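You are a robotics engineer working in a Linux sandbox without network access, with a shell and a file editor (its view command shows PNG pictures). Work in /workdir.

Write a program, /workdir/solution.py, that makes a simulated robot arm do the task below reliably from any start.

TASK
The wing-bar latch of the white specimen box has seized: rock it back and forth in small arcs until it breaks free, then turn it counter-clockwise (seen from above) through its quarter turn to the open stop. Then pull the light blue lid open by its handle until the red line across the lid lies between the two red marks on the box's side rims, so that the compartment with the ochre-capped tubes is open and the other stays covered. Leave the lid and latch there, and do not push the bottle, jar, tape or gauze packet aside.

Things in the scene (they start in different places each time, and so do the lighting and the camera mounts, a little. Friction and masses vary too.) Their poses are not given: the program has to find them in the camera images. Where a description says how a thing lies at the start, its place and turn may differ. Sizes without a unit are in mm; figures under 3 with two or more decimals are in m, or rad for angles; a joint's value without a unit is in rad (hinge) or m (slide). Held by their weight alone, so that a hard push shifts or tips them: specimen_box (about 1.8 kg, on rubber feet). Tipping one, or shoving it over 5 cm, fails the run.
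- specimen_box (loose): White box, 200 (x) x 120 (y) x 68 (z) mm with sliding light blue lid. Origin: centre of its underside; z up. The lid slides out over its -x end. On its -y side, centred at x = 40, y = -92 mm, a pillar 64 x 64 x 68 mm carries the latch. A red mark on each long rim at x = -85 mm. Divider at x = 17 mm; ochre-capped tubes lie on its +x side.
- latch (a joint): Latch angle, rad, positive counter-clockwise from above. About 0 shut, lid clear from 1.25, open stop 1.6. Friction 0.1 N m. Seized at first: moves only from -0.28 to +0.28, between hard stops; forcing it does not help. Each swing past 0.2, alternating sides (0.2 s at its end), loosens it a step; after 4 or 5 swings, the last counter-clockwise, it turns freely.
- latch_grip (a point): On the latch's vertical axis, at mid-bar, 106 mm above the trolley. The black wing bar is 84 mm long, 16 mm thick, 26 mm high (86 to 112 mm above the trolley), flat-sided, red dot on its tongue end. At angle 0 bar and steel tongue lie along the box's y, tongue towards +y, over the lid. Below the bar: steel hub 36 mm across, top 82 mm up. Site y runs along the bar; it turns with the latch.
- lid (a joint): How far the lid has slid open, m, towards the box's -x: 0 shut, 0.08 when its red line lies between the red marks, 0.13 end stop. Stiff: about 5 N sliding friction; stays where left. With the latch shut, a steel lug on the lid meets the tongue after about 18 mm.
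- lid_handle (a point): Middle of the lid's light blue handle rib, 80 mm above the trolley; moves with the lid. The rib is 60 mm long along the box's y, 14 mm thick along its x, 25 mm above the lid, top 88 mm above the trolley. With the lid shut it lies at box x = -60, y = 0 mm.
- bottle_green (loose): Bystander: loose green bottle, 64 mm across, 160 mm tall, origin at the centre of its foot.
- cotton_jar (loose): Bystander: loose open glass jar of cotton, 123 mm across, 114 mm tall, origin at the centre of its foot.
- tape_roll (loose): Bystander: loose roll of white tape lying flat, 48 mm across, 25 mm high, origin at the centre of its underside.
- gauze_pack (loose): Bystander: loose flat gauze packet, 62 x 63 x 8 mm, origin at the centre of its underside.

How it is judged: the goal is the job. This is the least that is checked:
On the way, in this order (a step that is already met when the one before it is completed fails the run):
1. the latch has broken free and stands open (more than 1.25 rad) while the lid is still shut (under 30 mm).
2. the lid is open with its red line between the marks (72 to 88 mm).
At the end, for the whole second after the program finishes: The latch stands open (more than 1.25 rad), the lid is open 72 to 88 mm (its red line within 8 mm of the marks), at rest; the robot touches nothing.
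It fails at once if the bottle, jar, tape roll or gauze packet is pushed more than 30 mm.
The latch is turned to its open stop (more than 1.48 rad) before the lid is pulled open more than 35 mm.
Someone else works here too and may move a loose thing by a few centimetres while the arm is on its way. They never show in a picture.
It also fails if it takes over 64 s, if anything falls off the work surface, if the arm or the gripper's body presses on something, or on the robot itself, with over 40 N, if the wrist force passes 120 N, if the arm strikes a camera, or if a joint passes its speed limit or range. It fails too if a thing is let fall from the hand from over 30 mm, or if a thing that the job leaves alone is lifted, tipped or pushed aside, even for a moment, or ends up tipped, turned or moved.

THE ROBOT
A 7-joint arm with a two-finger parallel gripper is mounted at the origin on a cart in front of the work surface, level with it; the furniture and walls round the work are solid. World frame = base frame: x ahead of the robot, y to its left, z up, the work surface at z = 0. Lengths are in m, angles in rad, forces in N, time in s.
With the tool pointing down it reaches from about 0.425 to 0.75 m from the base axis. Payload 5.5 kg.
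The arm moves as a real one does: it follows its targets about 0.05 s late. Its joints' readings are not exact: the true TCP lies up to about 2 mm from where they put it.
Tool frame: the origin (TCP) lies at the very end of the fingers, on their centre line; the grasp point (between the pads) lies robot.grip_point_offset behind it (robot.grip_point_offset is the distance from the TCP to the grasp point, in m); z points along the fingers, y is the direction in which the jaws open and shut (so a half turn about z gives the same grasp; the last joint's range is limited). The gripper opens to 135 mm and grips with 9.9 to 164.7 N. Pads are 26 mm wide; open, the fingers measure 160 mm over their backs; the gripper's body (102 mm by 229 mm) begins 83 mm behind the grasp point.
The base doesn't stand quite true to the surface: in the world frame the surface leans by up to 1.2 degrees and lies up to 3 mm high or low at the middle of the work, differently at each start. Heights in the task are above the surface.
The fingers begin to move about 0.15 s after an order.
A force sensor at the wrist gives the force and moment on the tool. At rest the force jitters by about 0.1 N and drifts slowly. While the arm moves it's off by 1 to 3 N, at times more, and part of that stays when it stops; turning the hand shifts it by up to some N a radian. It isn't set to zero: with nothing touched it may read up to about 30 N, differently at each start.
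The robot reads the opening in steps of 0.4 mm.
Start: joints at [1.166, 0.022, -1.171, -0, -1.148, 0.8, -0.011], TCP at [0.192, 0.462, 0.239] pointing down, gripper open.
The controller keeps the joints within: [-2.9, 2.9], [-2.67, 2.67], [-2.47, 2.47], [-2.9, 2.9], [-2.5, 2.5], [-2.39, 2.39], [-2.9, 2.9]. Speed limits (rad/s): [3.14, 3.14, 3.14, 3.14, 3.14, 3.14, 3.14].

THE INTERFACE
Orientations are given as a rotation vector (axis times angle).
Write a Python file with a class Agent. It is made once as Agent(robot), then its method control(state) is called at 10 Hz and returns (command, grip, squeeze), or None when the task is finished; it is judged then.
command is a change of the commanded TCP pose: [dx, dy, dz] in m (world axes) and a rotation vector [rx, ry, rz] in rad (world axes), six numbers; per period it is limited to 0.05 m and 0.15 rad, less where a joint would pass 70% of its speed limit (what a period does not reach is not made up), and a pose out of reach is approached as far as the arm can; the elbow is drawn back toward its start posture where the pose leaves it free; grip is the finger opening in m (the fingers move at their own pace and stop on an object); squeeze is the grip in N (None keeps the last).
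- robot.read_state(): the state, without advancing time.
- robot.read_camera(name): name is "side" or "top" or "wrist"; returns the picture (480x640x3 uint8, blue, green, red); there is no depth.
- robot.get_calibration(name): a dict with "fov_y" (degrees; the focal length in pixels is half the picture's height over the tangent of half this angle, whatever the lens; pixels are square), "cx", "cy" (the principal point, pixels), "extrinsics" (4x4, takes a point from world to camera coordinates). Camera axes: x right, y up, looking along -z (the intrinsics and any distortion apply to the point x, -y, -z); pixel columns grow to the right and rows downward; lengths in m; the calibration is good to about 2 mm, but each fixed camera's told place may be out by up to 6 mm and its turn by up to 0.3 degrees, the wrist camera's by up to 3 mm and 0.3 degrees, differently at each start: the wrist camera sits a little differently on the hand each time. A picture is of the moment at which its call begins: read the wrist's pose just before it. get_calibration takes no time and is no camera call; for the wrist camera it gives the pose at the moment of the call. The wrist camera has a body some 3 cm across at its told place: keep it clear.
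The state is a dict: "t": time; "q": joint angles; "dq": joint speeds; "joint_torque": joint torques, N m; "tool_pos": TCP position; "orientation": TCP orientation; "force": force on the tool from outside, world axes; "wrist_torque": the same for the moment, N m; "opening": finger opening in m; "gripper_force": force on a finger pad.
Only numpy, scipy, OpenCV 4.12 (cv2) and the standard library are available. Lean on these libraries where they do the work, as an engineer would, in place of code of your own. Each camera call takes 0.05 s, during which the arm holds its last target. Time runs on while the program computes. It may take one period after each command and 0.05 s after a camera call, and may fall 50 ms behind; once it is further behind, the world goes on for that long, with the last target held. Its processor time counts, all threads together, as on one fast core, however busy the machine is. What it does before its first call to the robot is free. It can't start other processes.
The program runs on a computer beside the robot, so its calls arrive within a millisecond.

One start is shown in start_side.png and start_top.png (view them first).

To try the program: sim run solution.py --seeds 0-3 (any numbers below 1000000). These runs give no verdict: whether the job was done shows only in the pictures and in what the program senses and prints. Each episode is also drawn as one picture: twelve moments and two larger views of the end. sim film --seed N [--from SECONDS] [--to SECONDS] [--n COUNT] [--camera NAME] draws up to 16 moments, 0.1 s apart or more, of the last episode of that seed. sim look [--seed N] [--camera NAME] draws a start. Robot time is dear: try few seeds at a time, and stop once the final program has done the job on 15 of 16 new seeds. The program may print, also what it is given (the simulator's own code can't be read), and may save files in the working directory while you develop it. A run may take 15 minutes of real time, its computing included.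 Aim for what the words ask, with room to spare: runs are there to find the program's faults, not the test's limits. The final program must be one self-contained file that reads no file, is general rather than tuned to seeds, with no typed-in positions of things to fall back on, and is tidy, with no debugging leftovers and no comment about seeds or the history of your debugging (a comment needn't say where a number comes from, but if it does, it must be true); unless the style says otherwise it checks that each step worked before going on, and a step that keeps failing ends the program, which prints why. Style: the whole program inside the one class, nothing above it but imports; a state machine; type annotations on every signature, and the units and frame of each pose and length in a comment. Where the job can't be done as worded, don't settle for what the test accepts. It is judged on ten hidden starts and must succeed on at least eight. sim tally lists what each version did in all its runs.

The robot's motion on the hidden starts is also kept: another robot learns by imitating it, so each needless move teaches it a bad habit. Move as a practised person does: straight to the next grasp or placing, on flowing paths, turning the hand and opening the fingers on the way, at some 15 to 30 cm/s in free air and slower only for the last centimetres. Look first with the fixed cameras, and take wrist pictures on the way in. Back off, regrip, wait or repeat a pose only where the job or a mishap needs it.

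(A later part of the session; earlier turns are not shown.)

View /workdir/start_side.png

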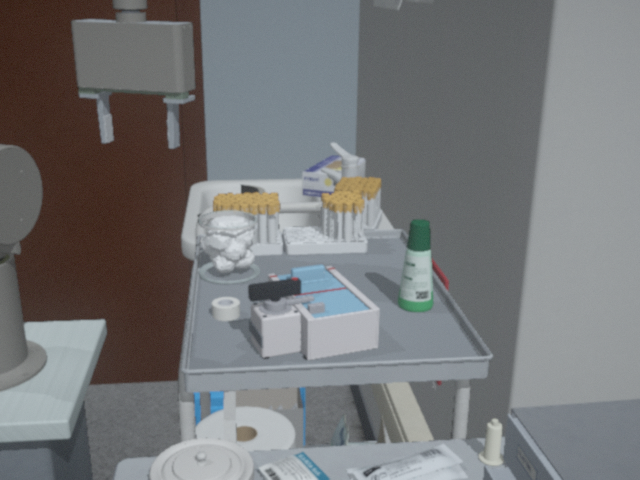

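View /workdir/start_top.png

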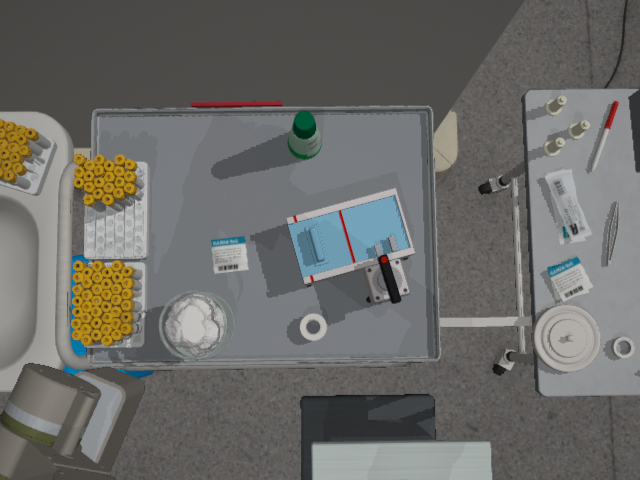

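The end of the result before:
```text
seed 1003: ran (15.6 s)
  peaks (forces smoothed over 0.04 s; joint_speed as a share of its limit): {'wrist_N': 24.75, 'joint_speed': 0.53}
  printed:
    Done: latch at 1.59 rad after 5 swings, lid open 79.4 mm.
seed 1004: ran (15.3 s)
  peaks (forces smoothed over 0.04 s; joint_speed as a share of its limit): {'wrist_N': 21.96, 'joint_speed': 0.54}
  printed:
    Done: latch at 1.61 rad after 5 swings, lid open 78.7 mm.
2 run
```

```bash
cd /workdir; sim run solution.py --seeds 2000-2015 | tee final.txt | grep -v -e drawn -e printed:; python3 - <<'E'
import re,cv2,numpy as np
F=re.findall(r'picture: (\S+)',open('/workdir/final.txt').read())
I=[cv2.imread(f) for f in F]
for k,name in ((0,'m.png'),(8,'m2.png')):
    T=[cv2.resize(i[675:],None,fx=.8,fy=.8,interpolation=cv2.INTER_AREA) for i in I[k:k+8]]
    cv2.imwrite('/workdir/'+name,np.vstack([np.hstack(T[r*2:r*2+2]) for r in range(4)]))
E
```

View /workdir/m.png

View /workdir/m2.png

```text
seed 2000: ran (15.6 s)
  peaks (forces smoothed over 0.04 s; joint_speed as a share of its limit): {'wrist_N': 26.0, 'joint_speed': 0.53}
    Done: latch at 1.60 rad after 5 swings, lid open 80.0 mm.
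seed 2001: ran (15.6 s)
  peaks (forces smoothed over 0.04 s; joint_speed as a share of its limit): {'wrist_N': 20.73, 'joint_speed': 0.56}
    Done: latch at 1.56 rad after 5 swings, lid open 77.1 mm.
seed 2002: ran (15.5 s)
  peaks (forces smoothed over 0.04 s; joint_speed as a share of its limit): {'wrist_N': 25.98, 'joint_speed': 0.54}
    Done: latch at 1.60 rad after 5 swings, lid open 78.6 mm.
seed 2003: ran (15.5 s)
  peaks (forces smoothed over 0.04 s; joint_speed as a share of its limit): {'wrist_N': 25.75, 'joint_speed': 0.49}
    Done: latch at 1.60 rad after 5 swings, lid open 80.1 mm.
seed 2004: ran (15.4 s)
  peaks (forces smoothed over 0.04 s; joint_speed as a share of its limit): {'wrist_N': 21.37, 'joint_speed': 0.53}
    Done: latch at 1.60 rad after 5 swings, lid open 78.2 mm.
seed 2005: ran (15.7 s)
  peaks (forces smoothed over 0.04 s; joint_speed as a share of its limit): {'wrist_N': 24.29, 'joint_speed': 0.56}
    Done: latch at 1.61 rad after 5 swings, lid open 79.2 mm.
seed 2006: ran (15.8 s)
  peaks (forces smoothed over 0.04 s; joint_speed as a share of its limit): {'wrist_N': 26.17, 'joint_speed': 0.55}
    Done: latch at 1.61 rad after 5 swings, lid open 80.0 mm.
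seed 2007: ran (15.4 s)
  peaks (forces smoothed over 0.04 s; joint_speed as a share of its limit): {'wrist_N': 24.11, 'joint_speed': 0.54}
    Done: latch at 1.61 rad after 5 swings, lid open 77.8 mm.
seed 2008: ran (15.6 s)
  peaks (forces smoothed over 0.04 s; joint_speed as a share of its limit): {'wrist_N': 23.74, 'joint_speed': 0.51}
    Done: latch at 1.60 rad after 5 swings, lid open 78.6 mm.
seed 2009: ran (15.7 s)
  peaks (forces smoothed over 0.04 s; joint_speed as a share of its limit): {'wrist_N': 23.23, 'joint_speed': 0.53}
    Done: latch at 1.60 rad after 5 swings, lid open 78.5 mm.
seed 2010: ran (15.2 s)
  peaks (forces smoothed over 0.04 s; joint_speed as a share of its limit): {'wrist_N': 23.51, 'joint_speed': 0.52}
    Done: latch at 1.60 rad after 5 swings, lid open 78.1 mm.
seed 2011: ran (15.4 s)
  peaks (forces smoothed over 0.04 s; joint_speed as a share of its limit): {'wrist_N': 23.24, 'joint_speed': 0.51}
    Done: latch at 1.60 rad after 5 swings, lid open 78.2 mm.
seed 2012: ran (15.2 s)
  peaks (forces smoothed over 0.04 s; joint_speed as a share of its limit): {'wrist_N': 24.48, 'joint_speed': 0.5}
    Done: latch at 1.59 rad after 5 swings, lid open 79.4 mm.
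seed 2013: ran (15.3 s)
  peaks (forces smoothed over 0.04 s; joint_speed as a share of its limit): {'wrist_N': 21.48, 'joint_speed': 0.57}
    Done: latch at 1.60 rad after 5 swings, lid open 78.1 mm.
seed 2014: ran (15.4 s)
  peaks (forces smoothed over 0.04 s; joint_speed as a share of its limit): {'wrist_N': 21.33, 'joint_speed': 0.51}
    Done: latch at 1.60 rad after 5 swings, lid open 78.2 mm.
seed 2015: ran (15.9 s)
  peaks (forces smoothed over 0.04 s; joint_speed as a share of its limit): {'wrist_N': 23.47, 'joint_speed': 0.58}
    Done: latch at 1.59 rad after 5 swings, lid open 80.9 mm.
16 run
```

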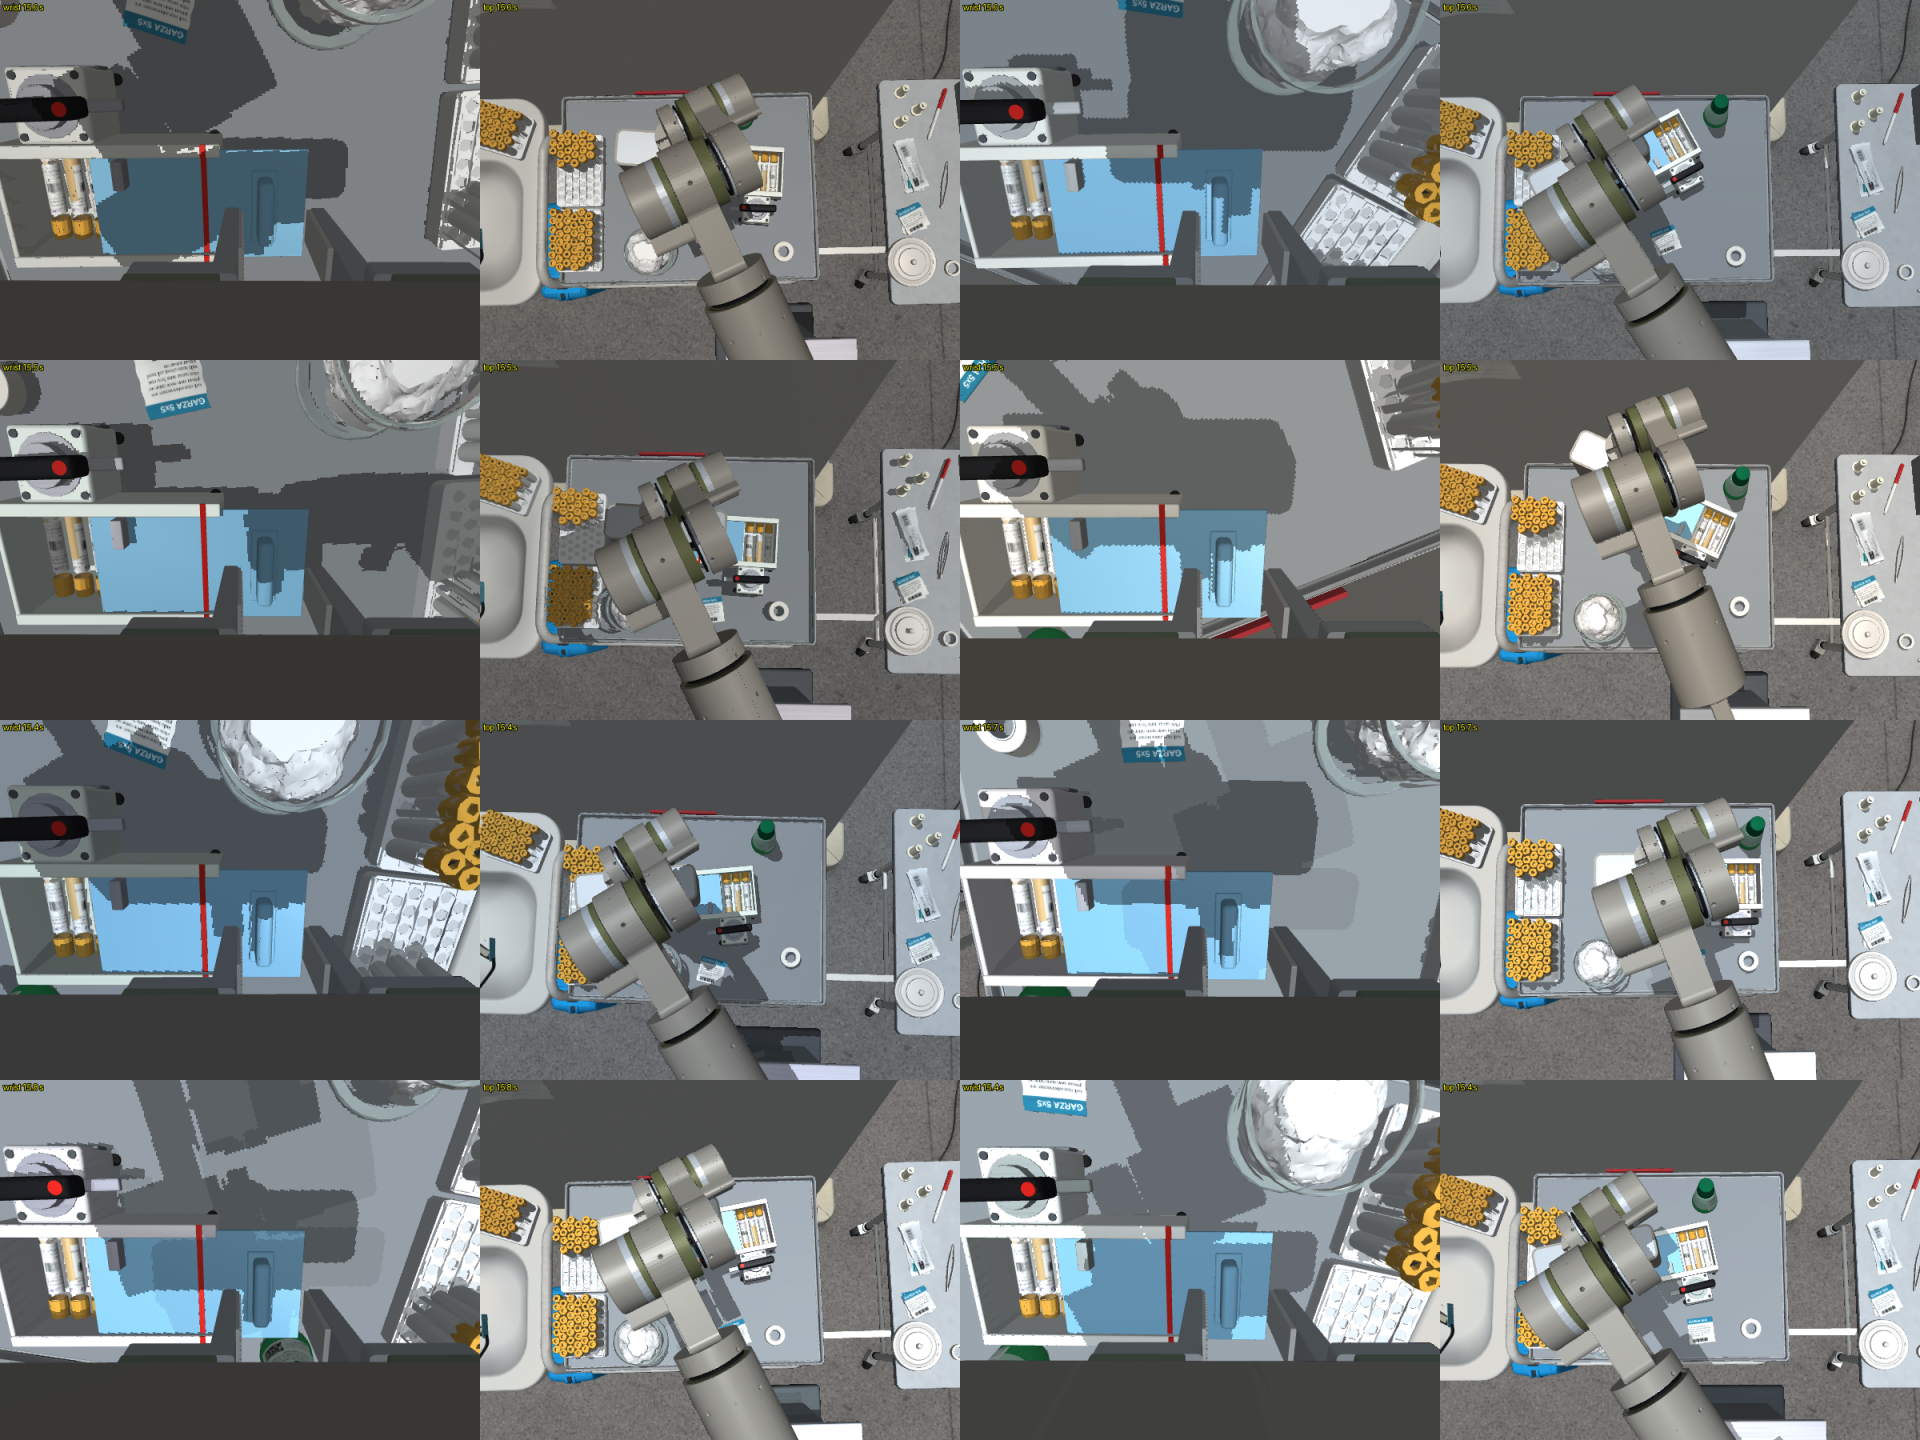

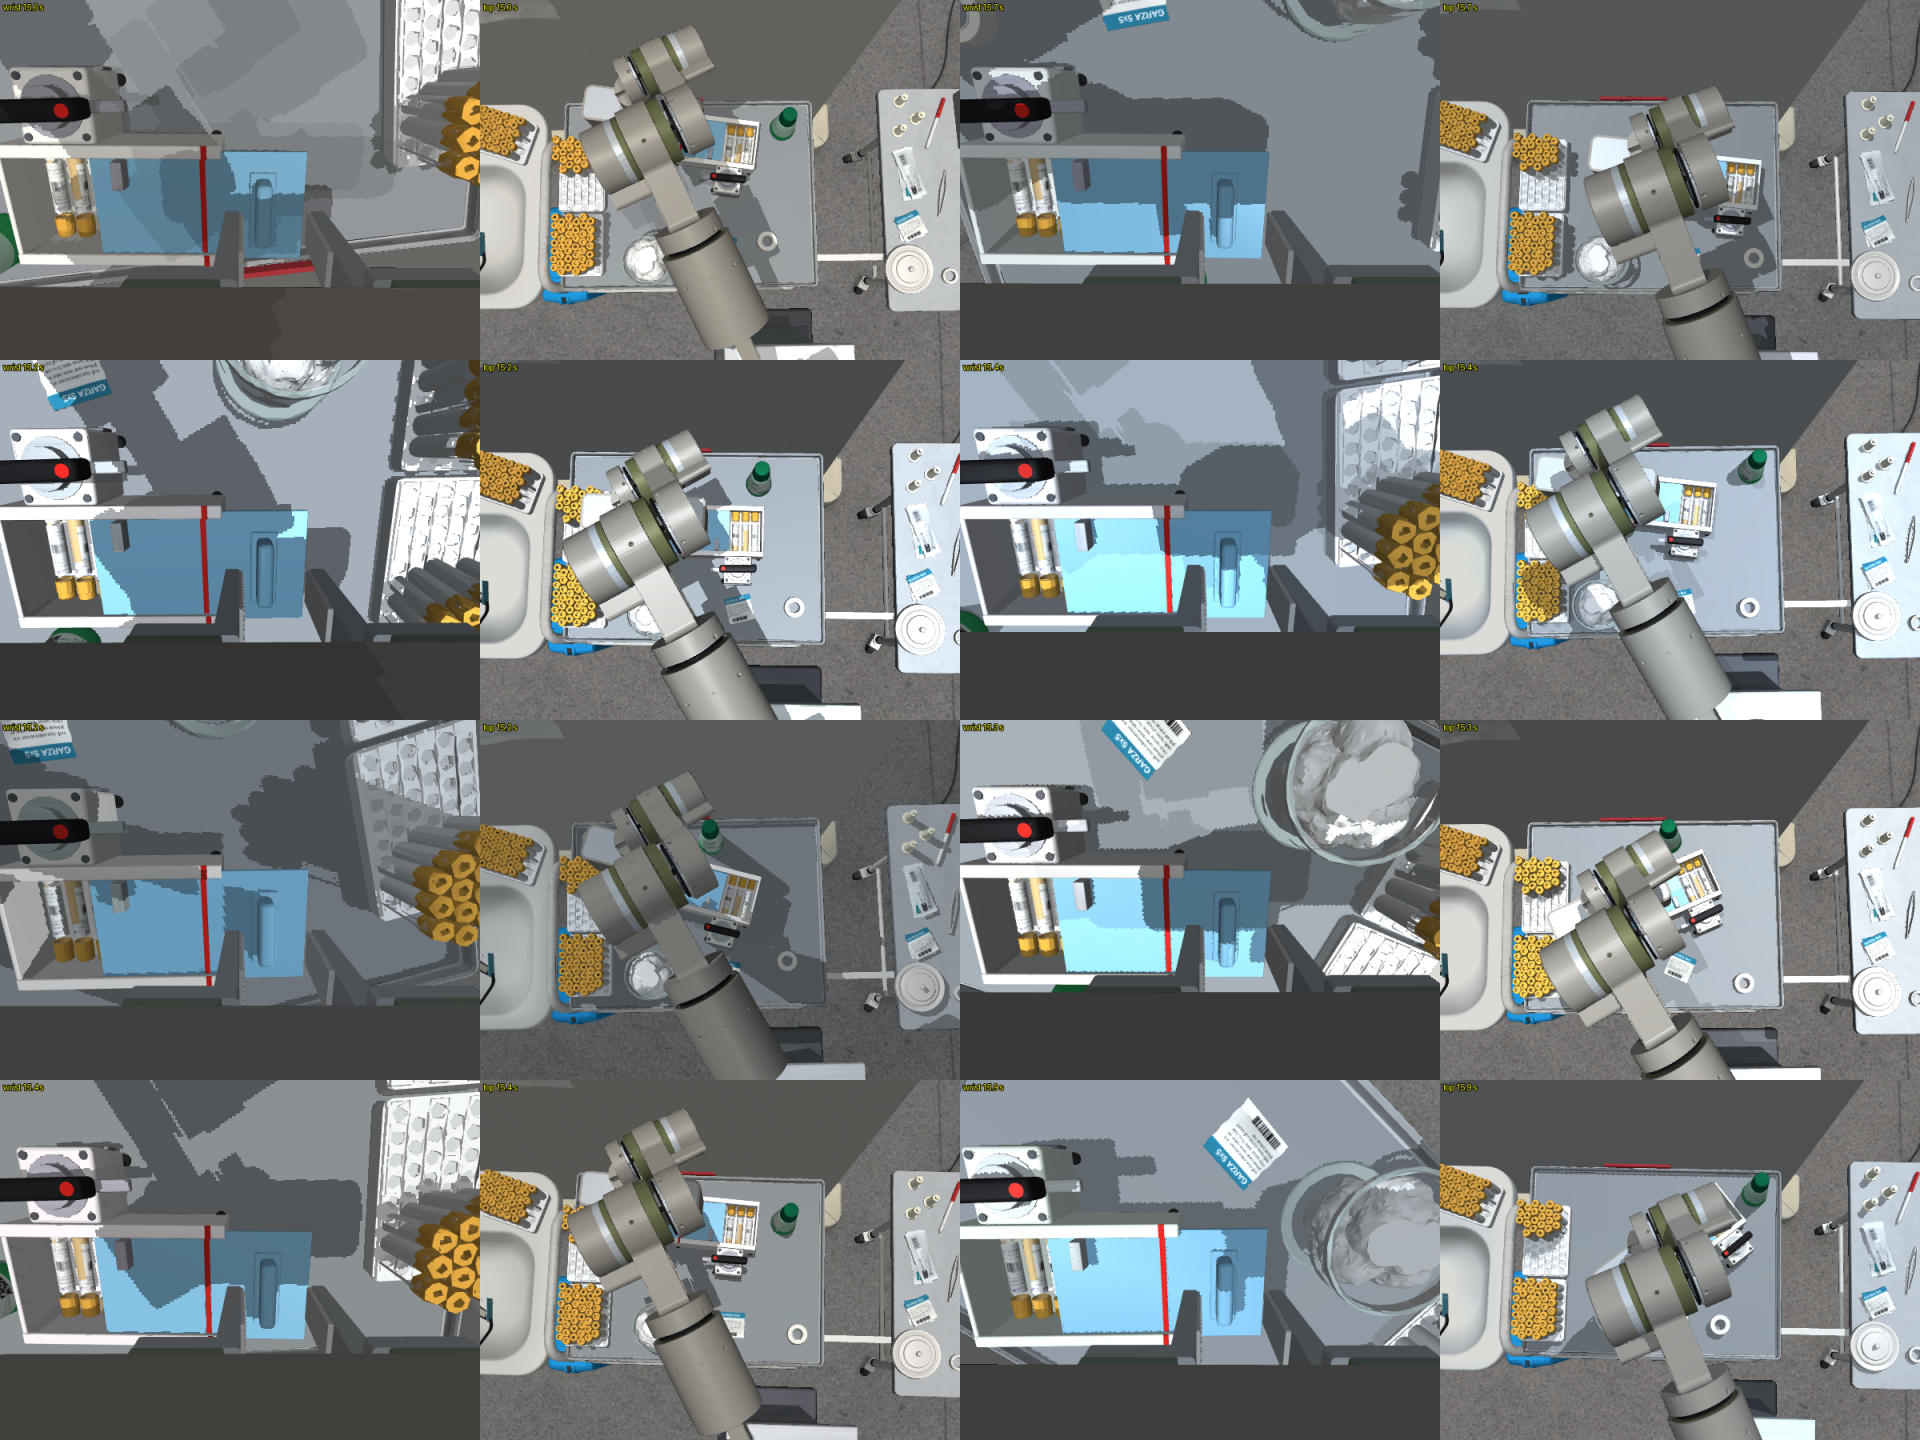

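```bash
cd /workdir; rm -rf d looks __pycache__ dev*.py inj.py wrap.py off.py probe.py tri.py mt.py wall.py w2.py survey.py lg.py o.txt final.txt m.png m2.png; ls; sim tally; grep -n -i -E "seed|pickle|open\(" solution.py; awk 'length>100' solution.py
```

```text
pics
solution.py
start_side.png
start_top.png
version 1, probe.py: 1 runs, on seeds 0; peak wrist force 0 N, highest fall 0 mm, largest shift of a thing to be left alone 0 mm
version 2, probe.py: 3 runs, on seeds 0-2; peak wrist force 42 N, highest fall 0 mm, largest shift of a thing to be left alone 0 mm
version 3, dev.py: 2 runs, on seeds 0-1; peak wrist force 47 N, highest fall 0 mm, largest shift of a thing to be left alone 0 mm
version 4, dev.py: 2 runs, on seeds 0,2; peak wrist force 28 N, highest fall 0 mm, largest shift of a thing to be left alone 0 mm
version 5, dev.py: 4 runs, on seeds 112,122,125,173; peak wrist force 29 N, highest fall 0 mm, largest shift of a thing to be left alone 0 mm
version 6, dev.py: 3 runs, on seeds 112,164,173; peak wrist force 29 N, highest fall 0 mm, largest shift of a thing to be left alone 0 mm
version 7, dev1.py: 1 runs, on seeds 3; peak wrist force 22 N, highest fall 0 mm, largest shift of a thing to be left alone 0 mm
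version 8, dev2.py: 1 runs, on seeds 4; peak wrist force 24 N, highest fall 0 mm, largest shift of a thing to be left alone 0 mm
version 9, solution.py: 8 runs, on seeds 1000-1007; peak wrist force 36 N, highest fall 0 mm, largest shift of a thing to be left alone 5 mm
version 10, dev.py: 2 runs, on seeds 1003-1004; peak wrist force 22 N, highest fall 0 mm, largest shift of a thing to be left alone 0 mm
version 11, solution.py as it stands: 18 runs, on seeds 1003-1004,2000-2015; peak wrist force 26 N, highest fall 0 mm, largest shift of a thing to be left alone 0 mm
218:    def _turn_open(self) -> None:
```

View /workdir/pics/film_25_1007.png

```bash
cd /workdir; python3 - <<'E'
import cv2,numpy as np
T=[cv2.resize(cv2.imread(f'pics/film_25_{s}.png')[675:],None,fx=.8,fy=.8,interpolation=cv2.INTER_AREA) for s in range(1000,1008)]
cv2.imwrite('/tmp/m.png',np.vstack([np.hstack(T[r*2:r*2+2]) for r in range(4)]))
E
```

View /tmp/m.png

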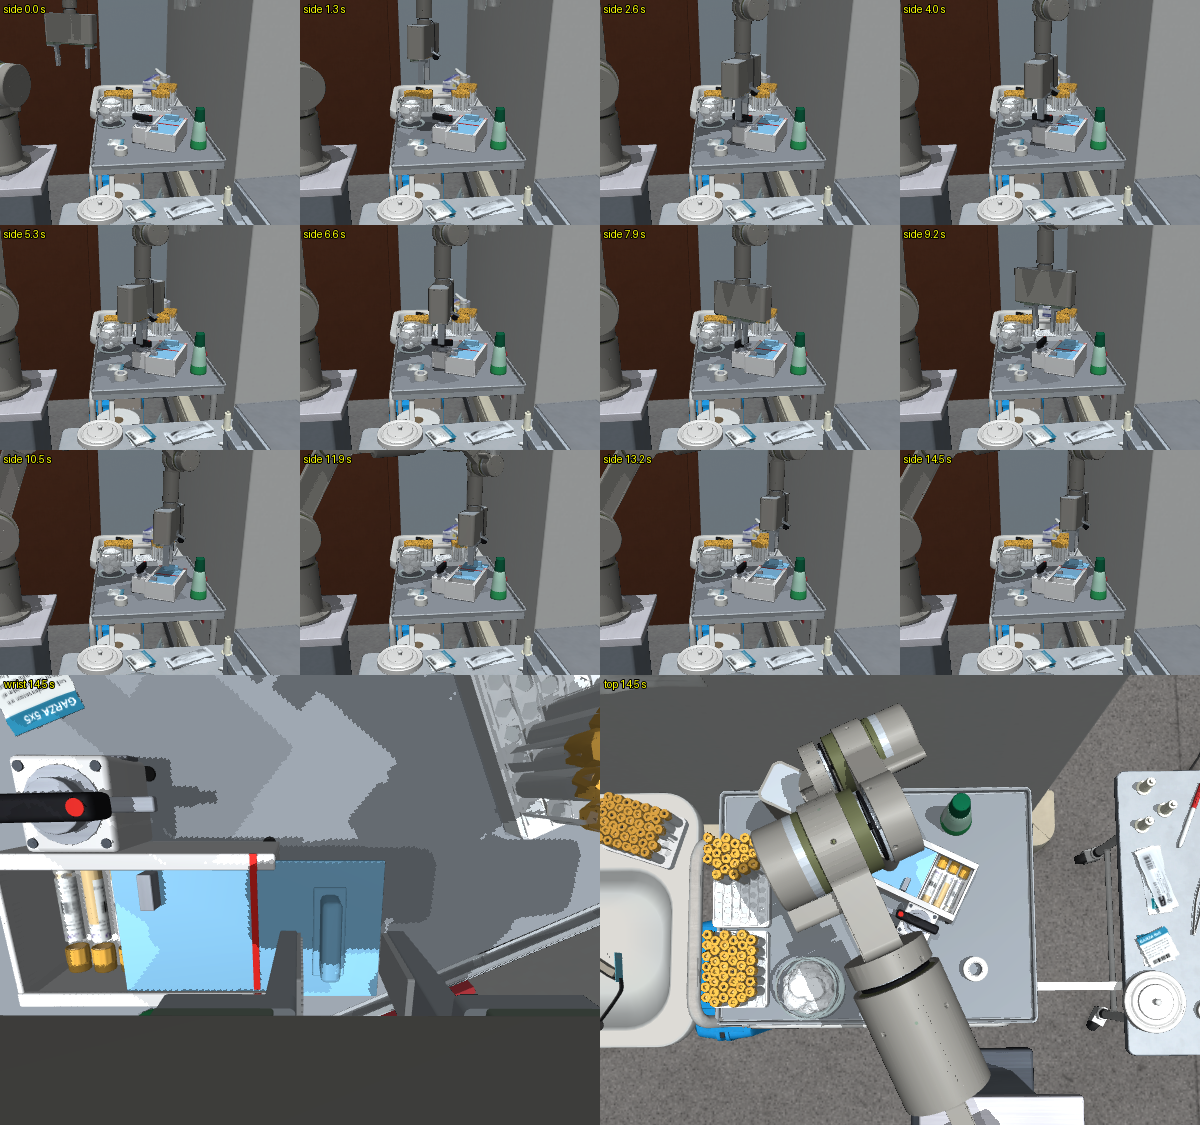

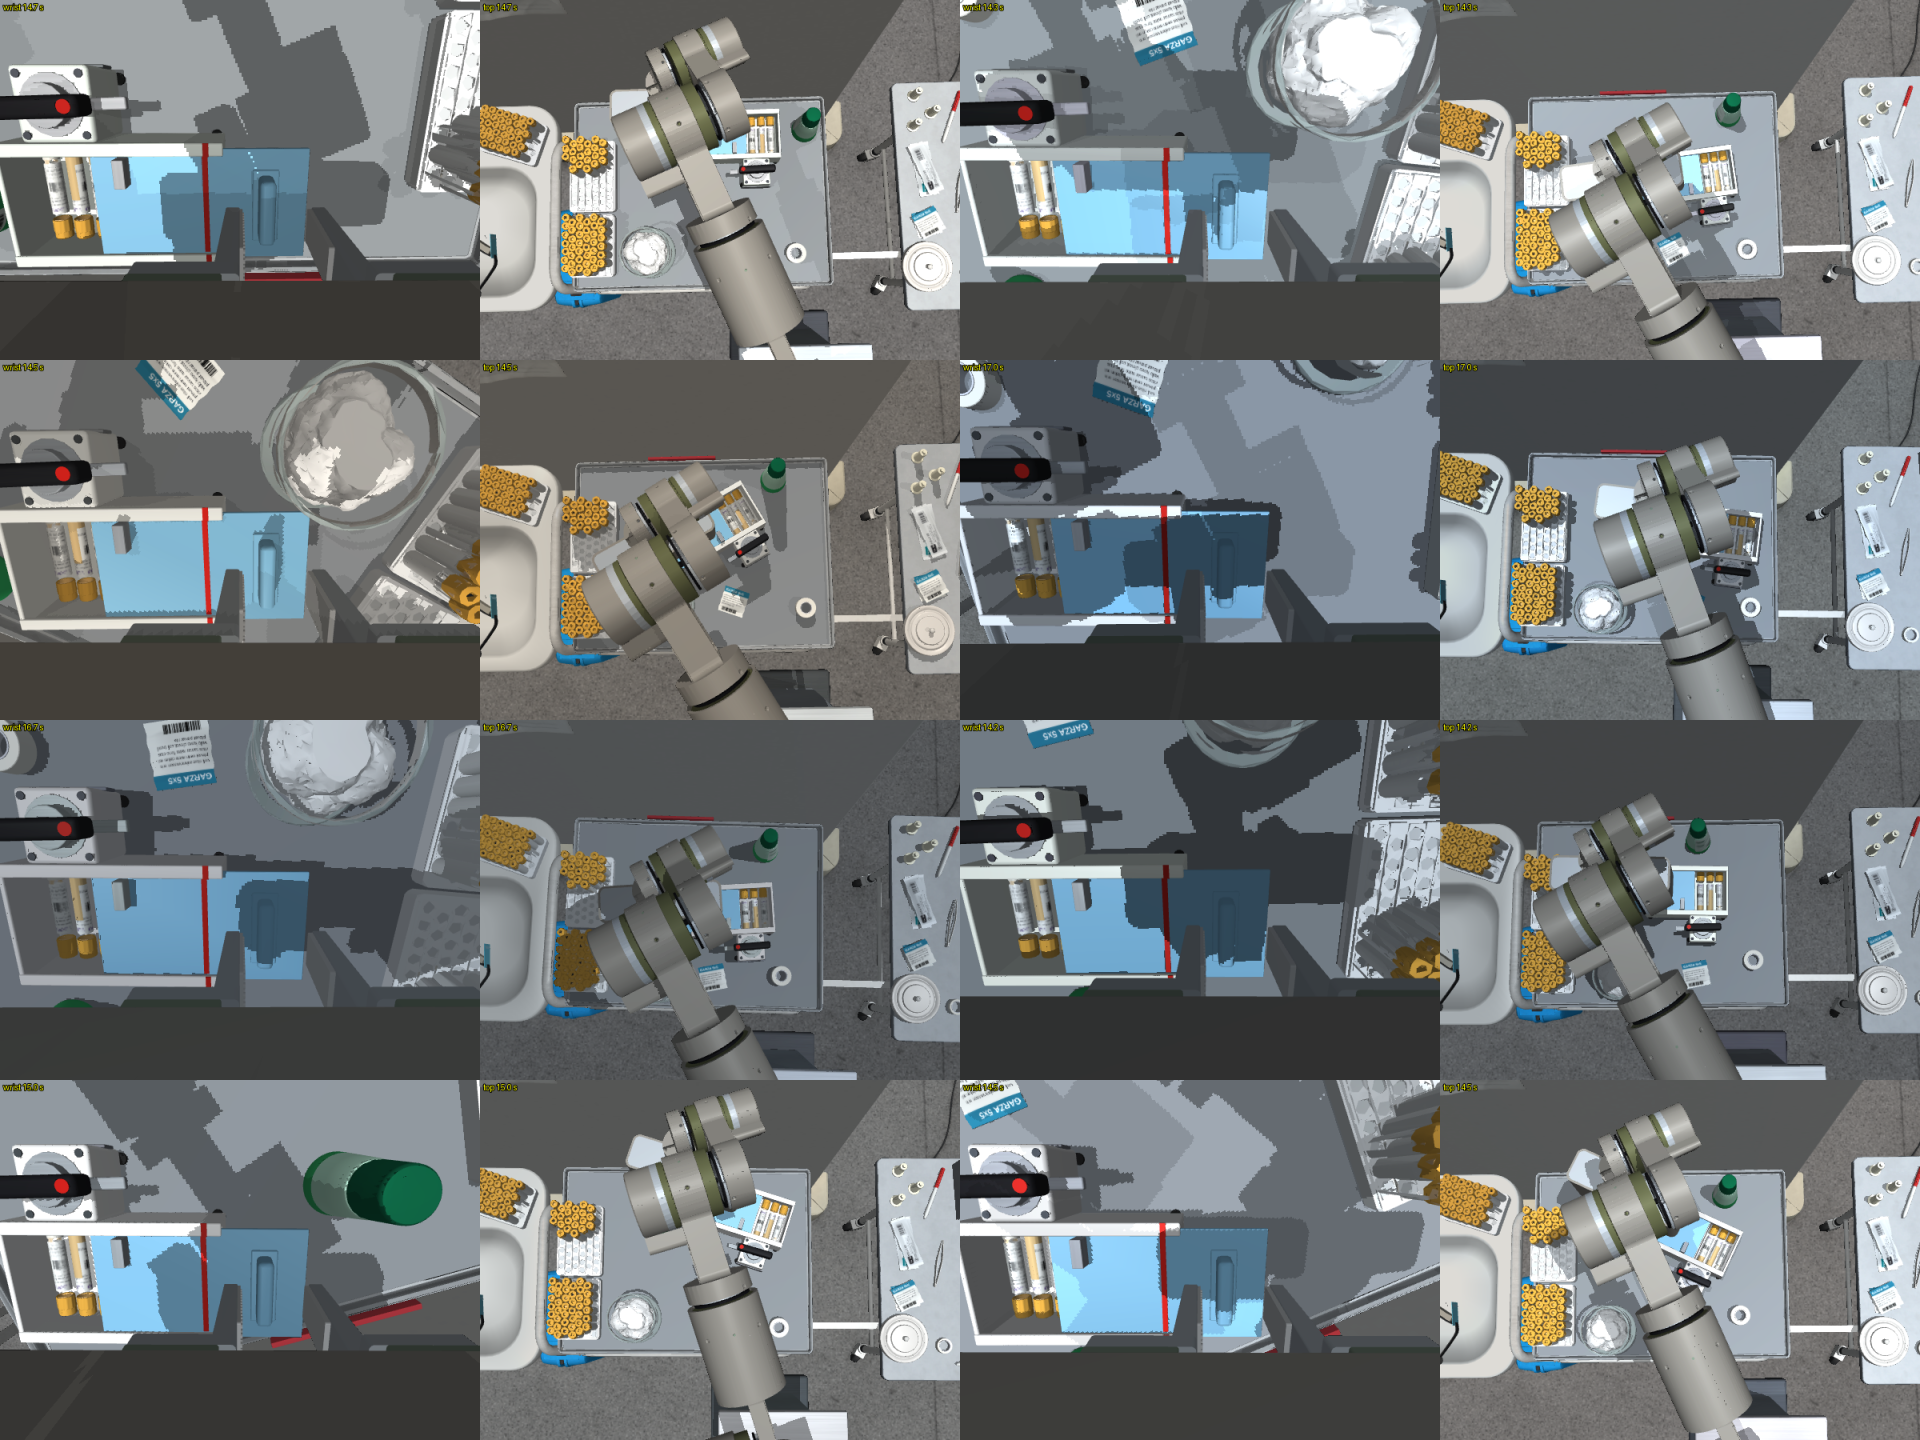

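```bash
cd /workdir; sim film --seed 1002 --from 11.4 --to 13.2 --n 12 --camera wrist; sim film --seed 1006 --from 11.8 --to 14.2 --n 12 --camera side;  sim look --seed 1002 --camera top; sim film --seed 1002 --from 0 --to 3.3 --n 12 --camera top
```

```text
picture: /workdir/pics/part_0_1002.png
picture: /workdir/pics/part_1_1006.png
picture: /workdir/pics/look_95.png
picture: /workdir/pics/part_2_1002.png
```

View /workdir/pics/part_0_1002.png

View /workdir/pics/part_1_1006.png

View /workdir/pics/part_2_1002.png

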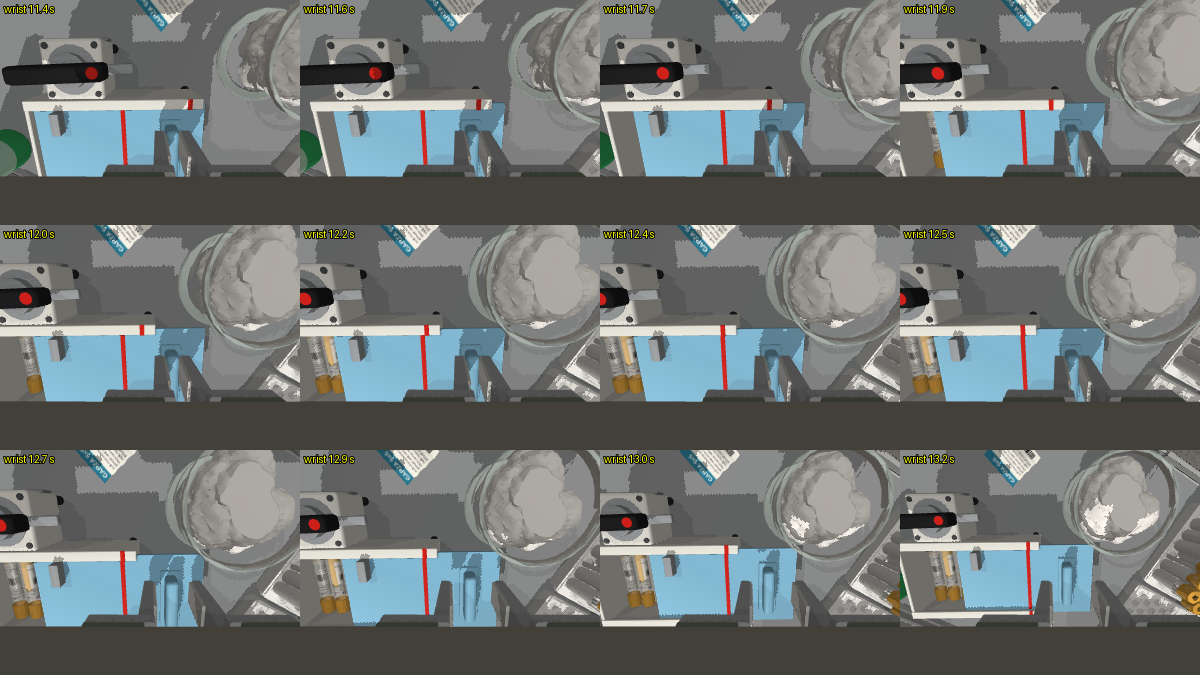

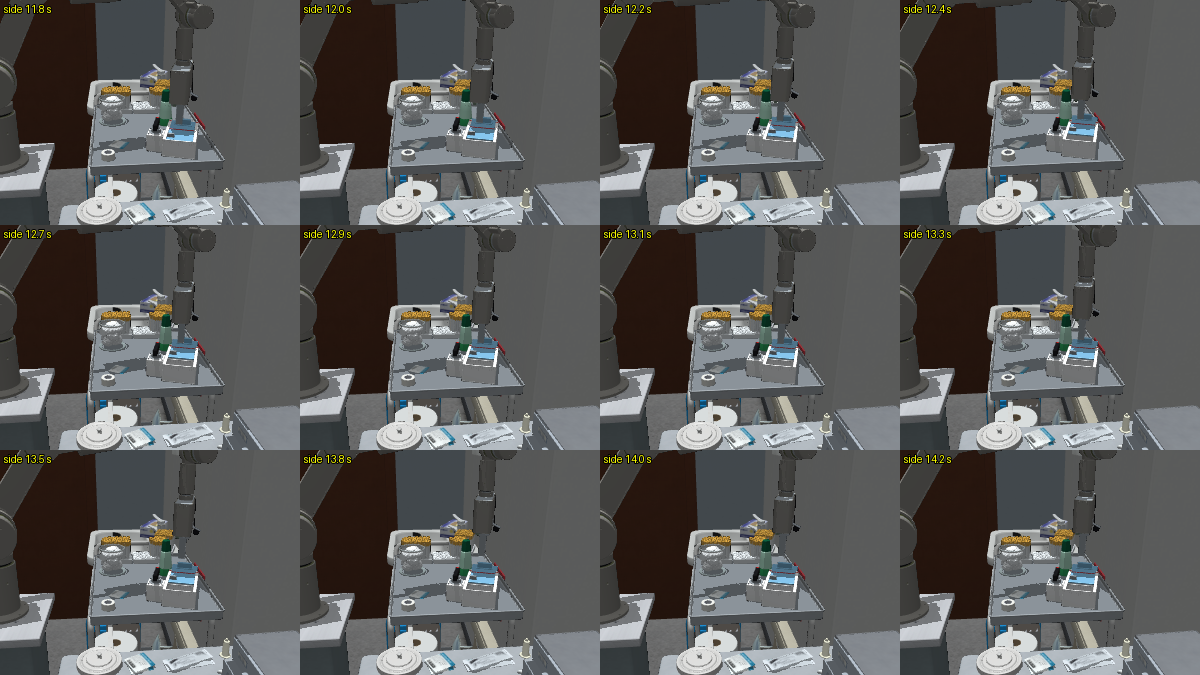

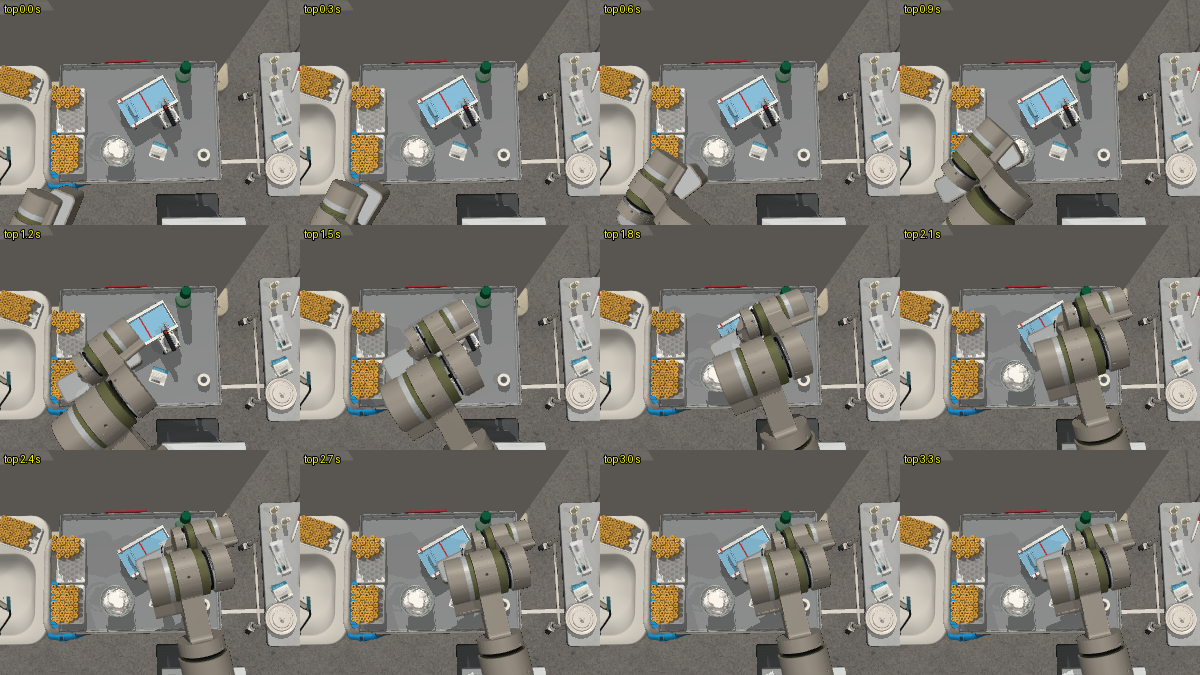

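```bash
cd /workdir; for s in 1006 1007 1002; do sim run solution.py --seeds $s | grep -e peaks -e Done -e Trying -e '^seed.*ran'; sim tally | tail -1; done
```

```text
seed 1006: ran (15.8 s)
  peaks (forces smoothed over 0.04 s; joint_speed as a share of its limit): {'wrist_N': 23.23, 'joint_speed': 0.51}
    Done: latch at 1.60 rad after 5 swings, lid open 78.7 mm.
version 11, solution.py as it stands: 19 runs, on seeds 1003-1004,1006,2000-2015; peak wrist force 26 N, highest fall 0 mm, largest shift of a thing to be left alone 0 mm
seed 1007: ran (15.6 s)
  peaks (forces smoothed over 0.04 s; joint_speed as a share of its limit): {'wrist_N': 27.99, 'joint_speed': 0.48}
    Done: latch at 1.59 rad after 5 swings, lid open 78.5 mm.
version 11, solution.py as it stands: 20 runs, on seeds 1003-1004,1006-1007,2000-2015; peak wrist force 28 N, highest fall 0 mm, largest shift of a thing to be left alone 0 mm
seed 1002: ran (15.5 s)
  peaks (forces smoothed over 0.04 s; joint_speed as a share of its limit): {'wrist_N': 24.0, 'joint_speed': 0.57}
    Done: latch at 1.60 rad after 5 swings, lid open 78.0 mm.
version 11, solution.py as it stands: 21 runs, on seeds 1002-1004,1006-1007,2000-2015; peak wrist force 28 N, highest fall 0 mm, largest shift of a thing to be left alone 6 mm
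```

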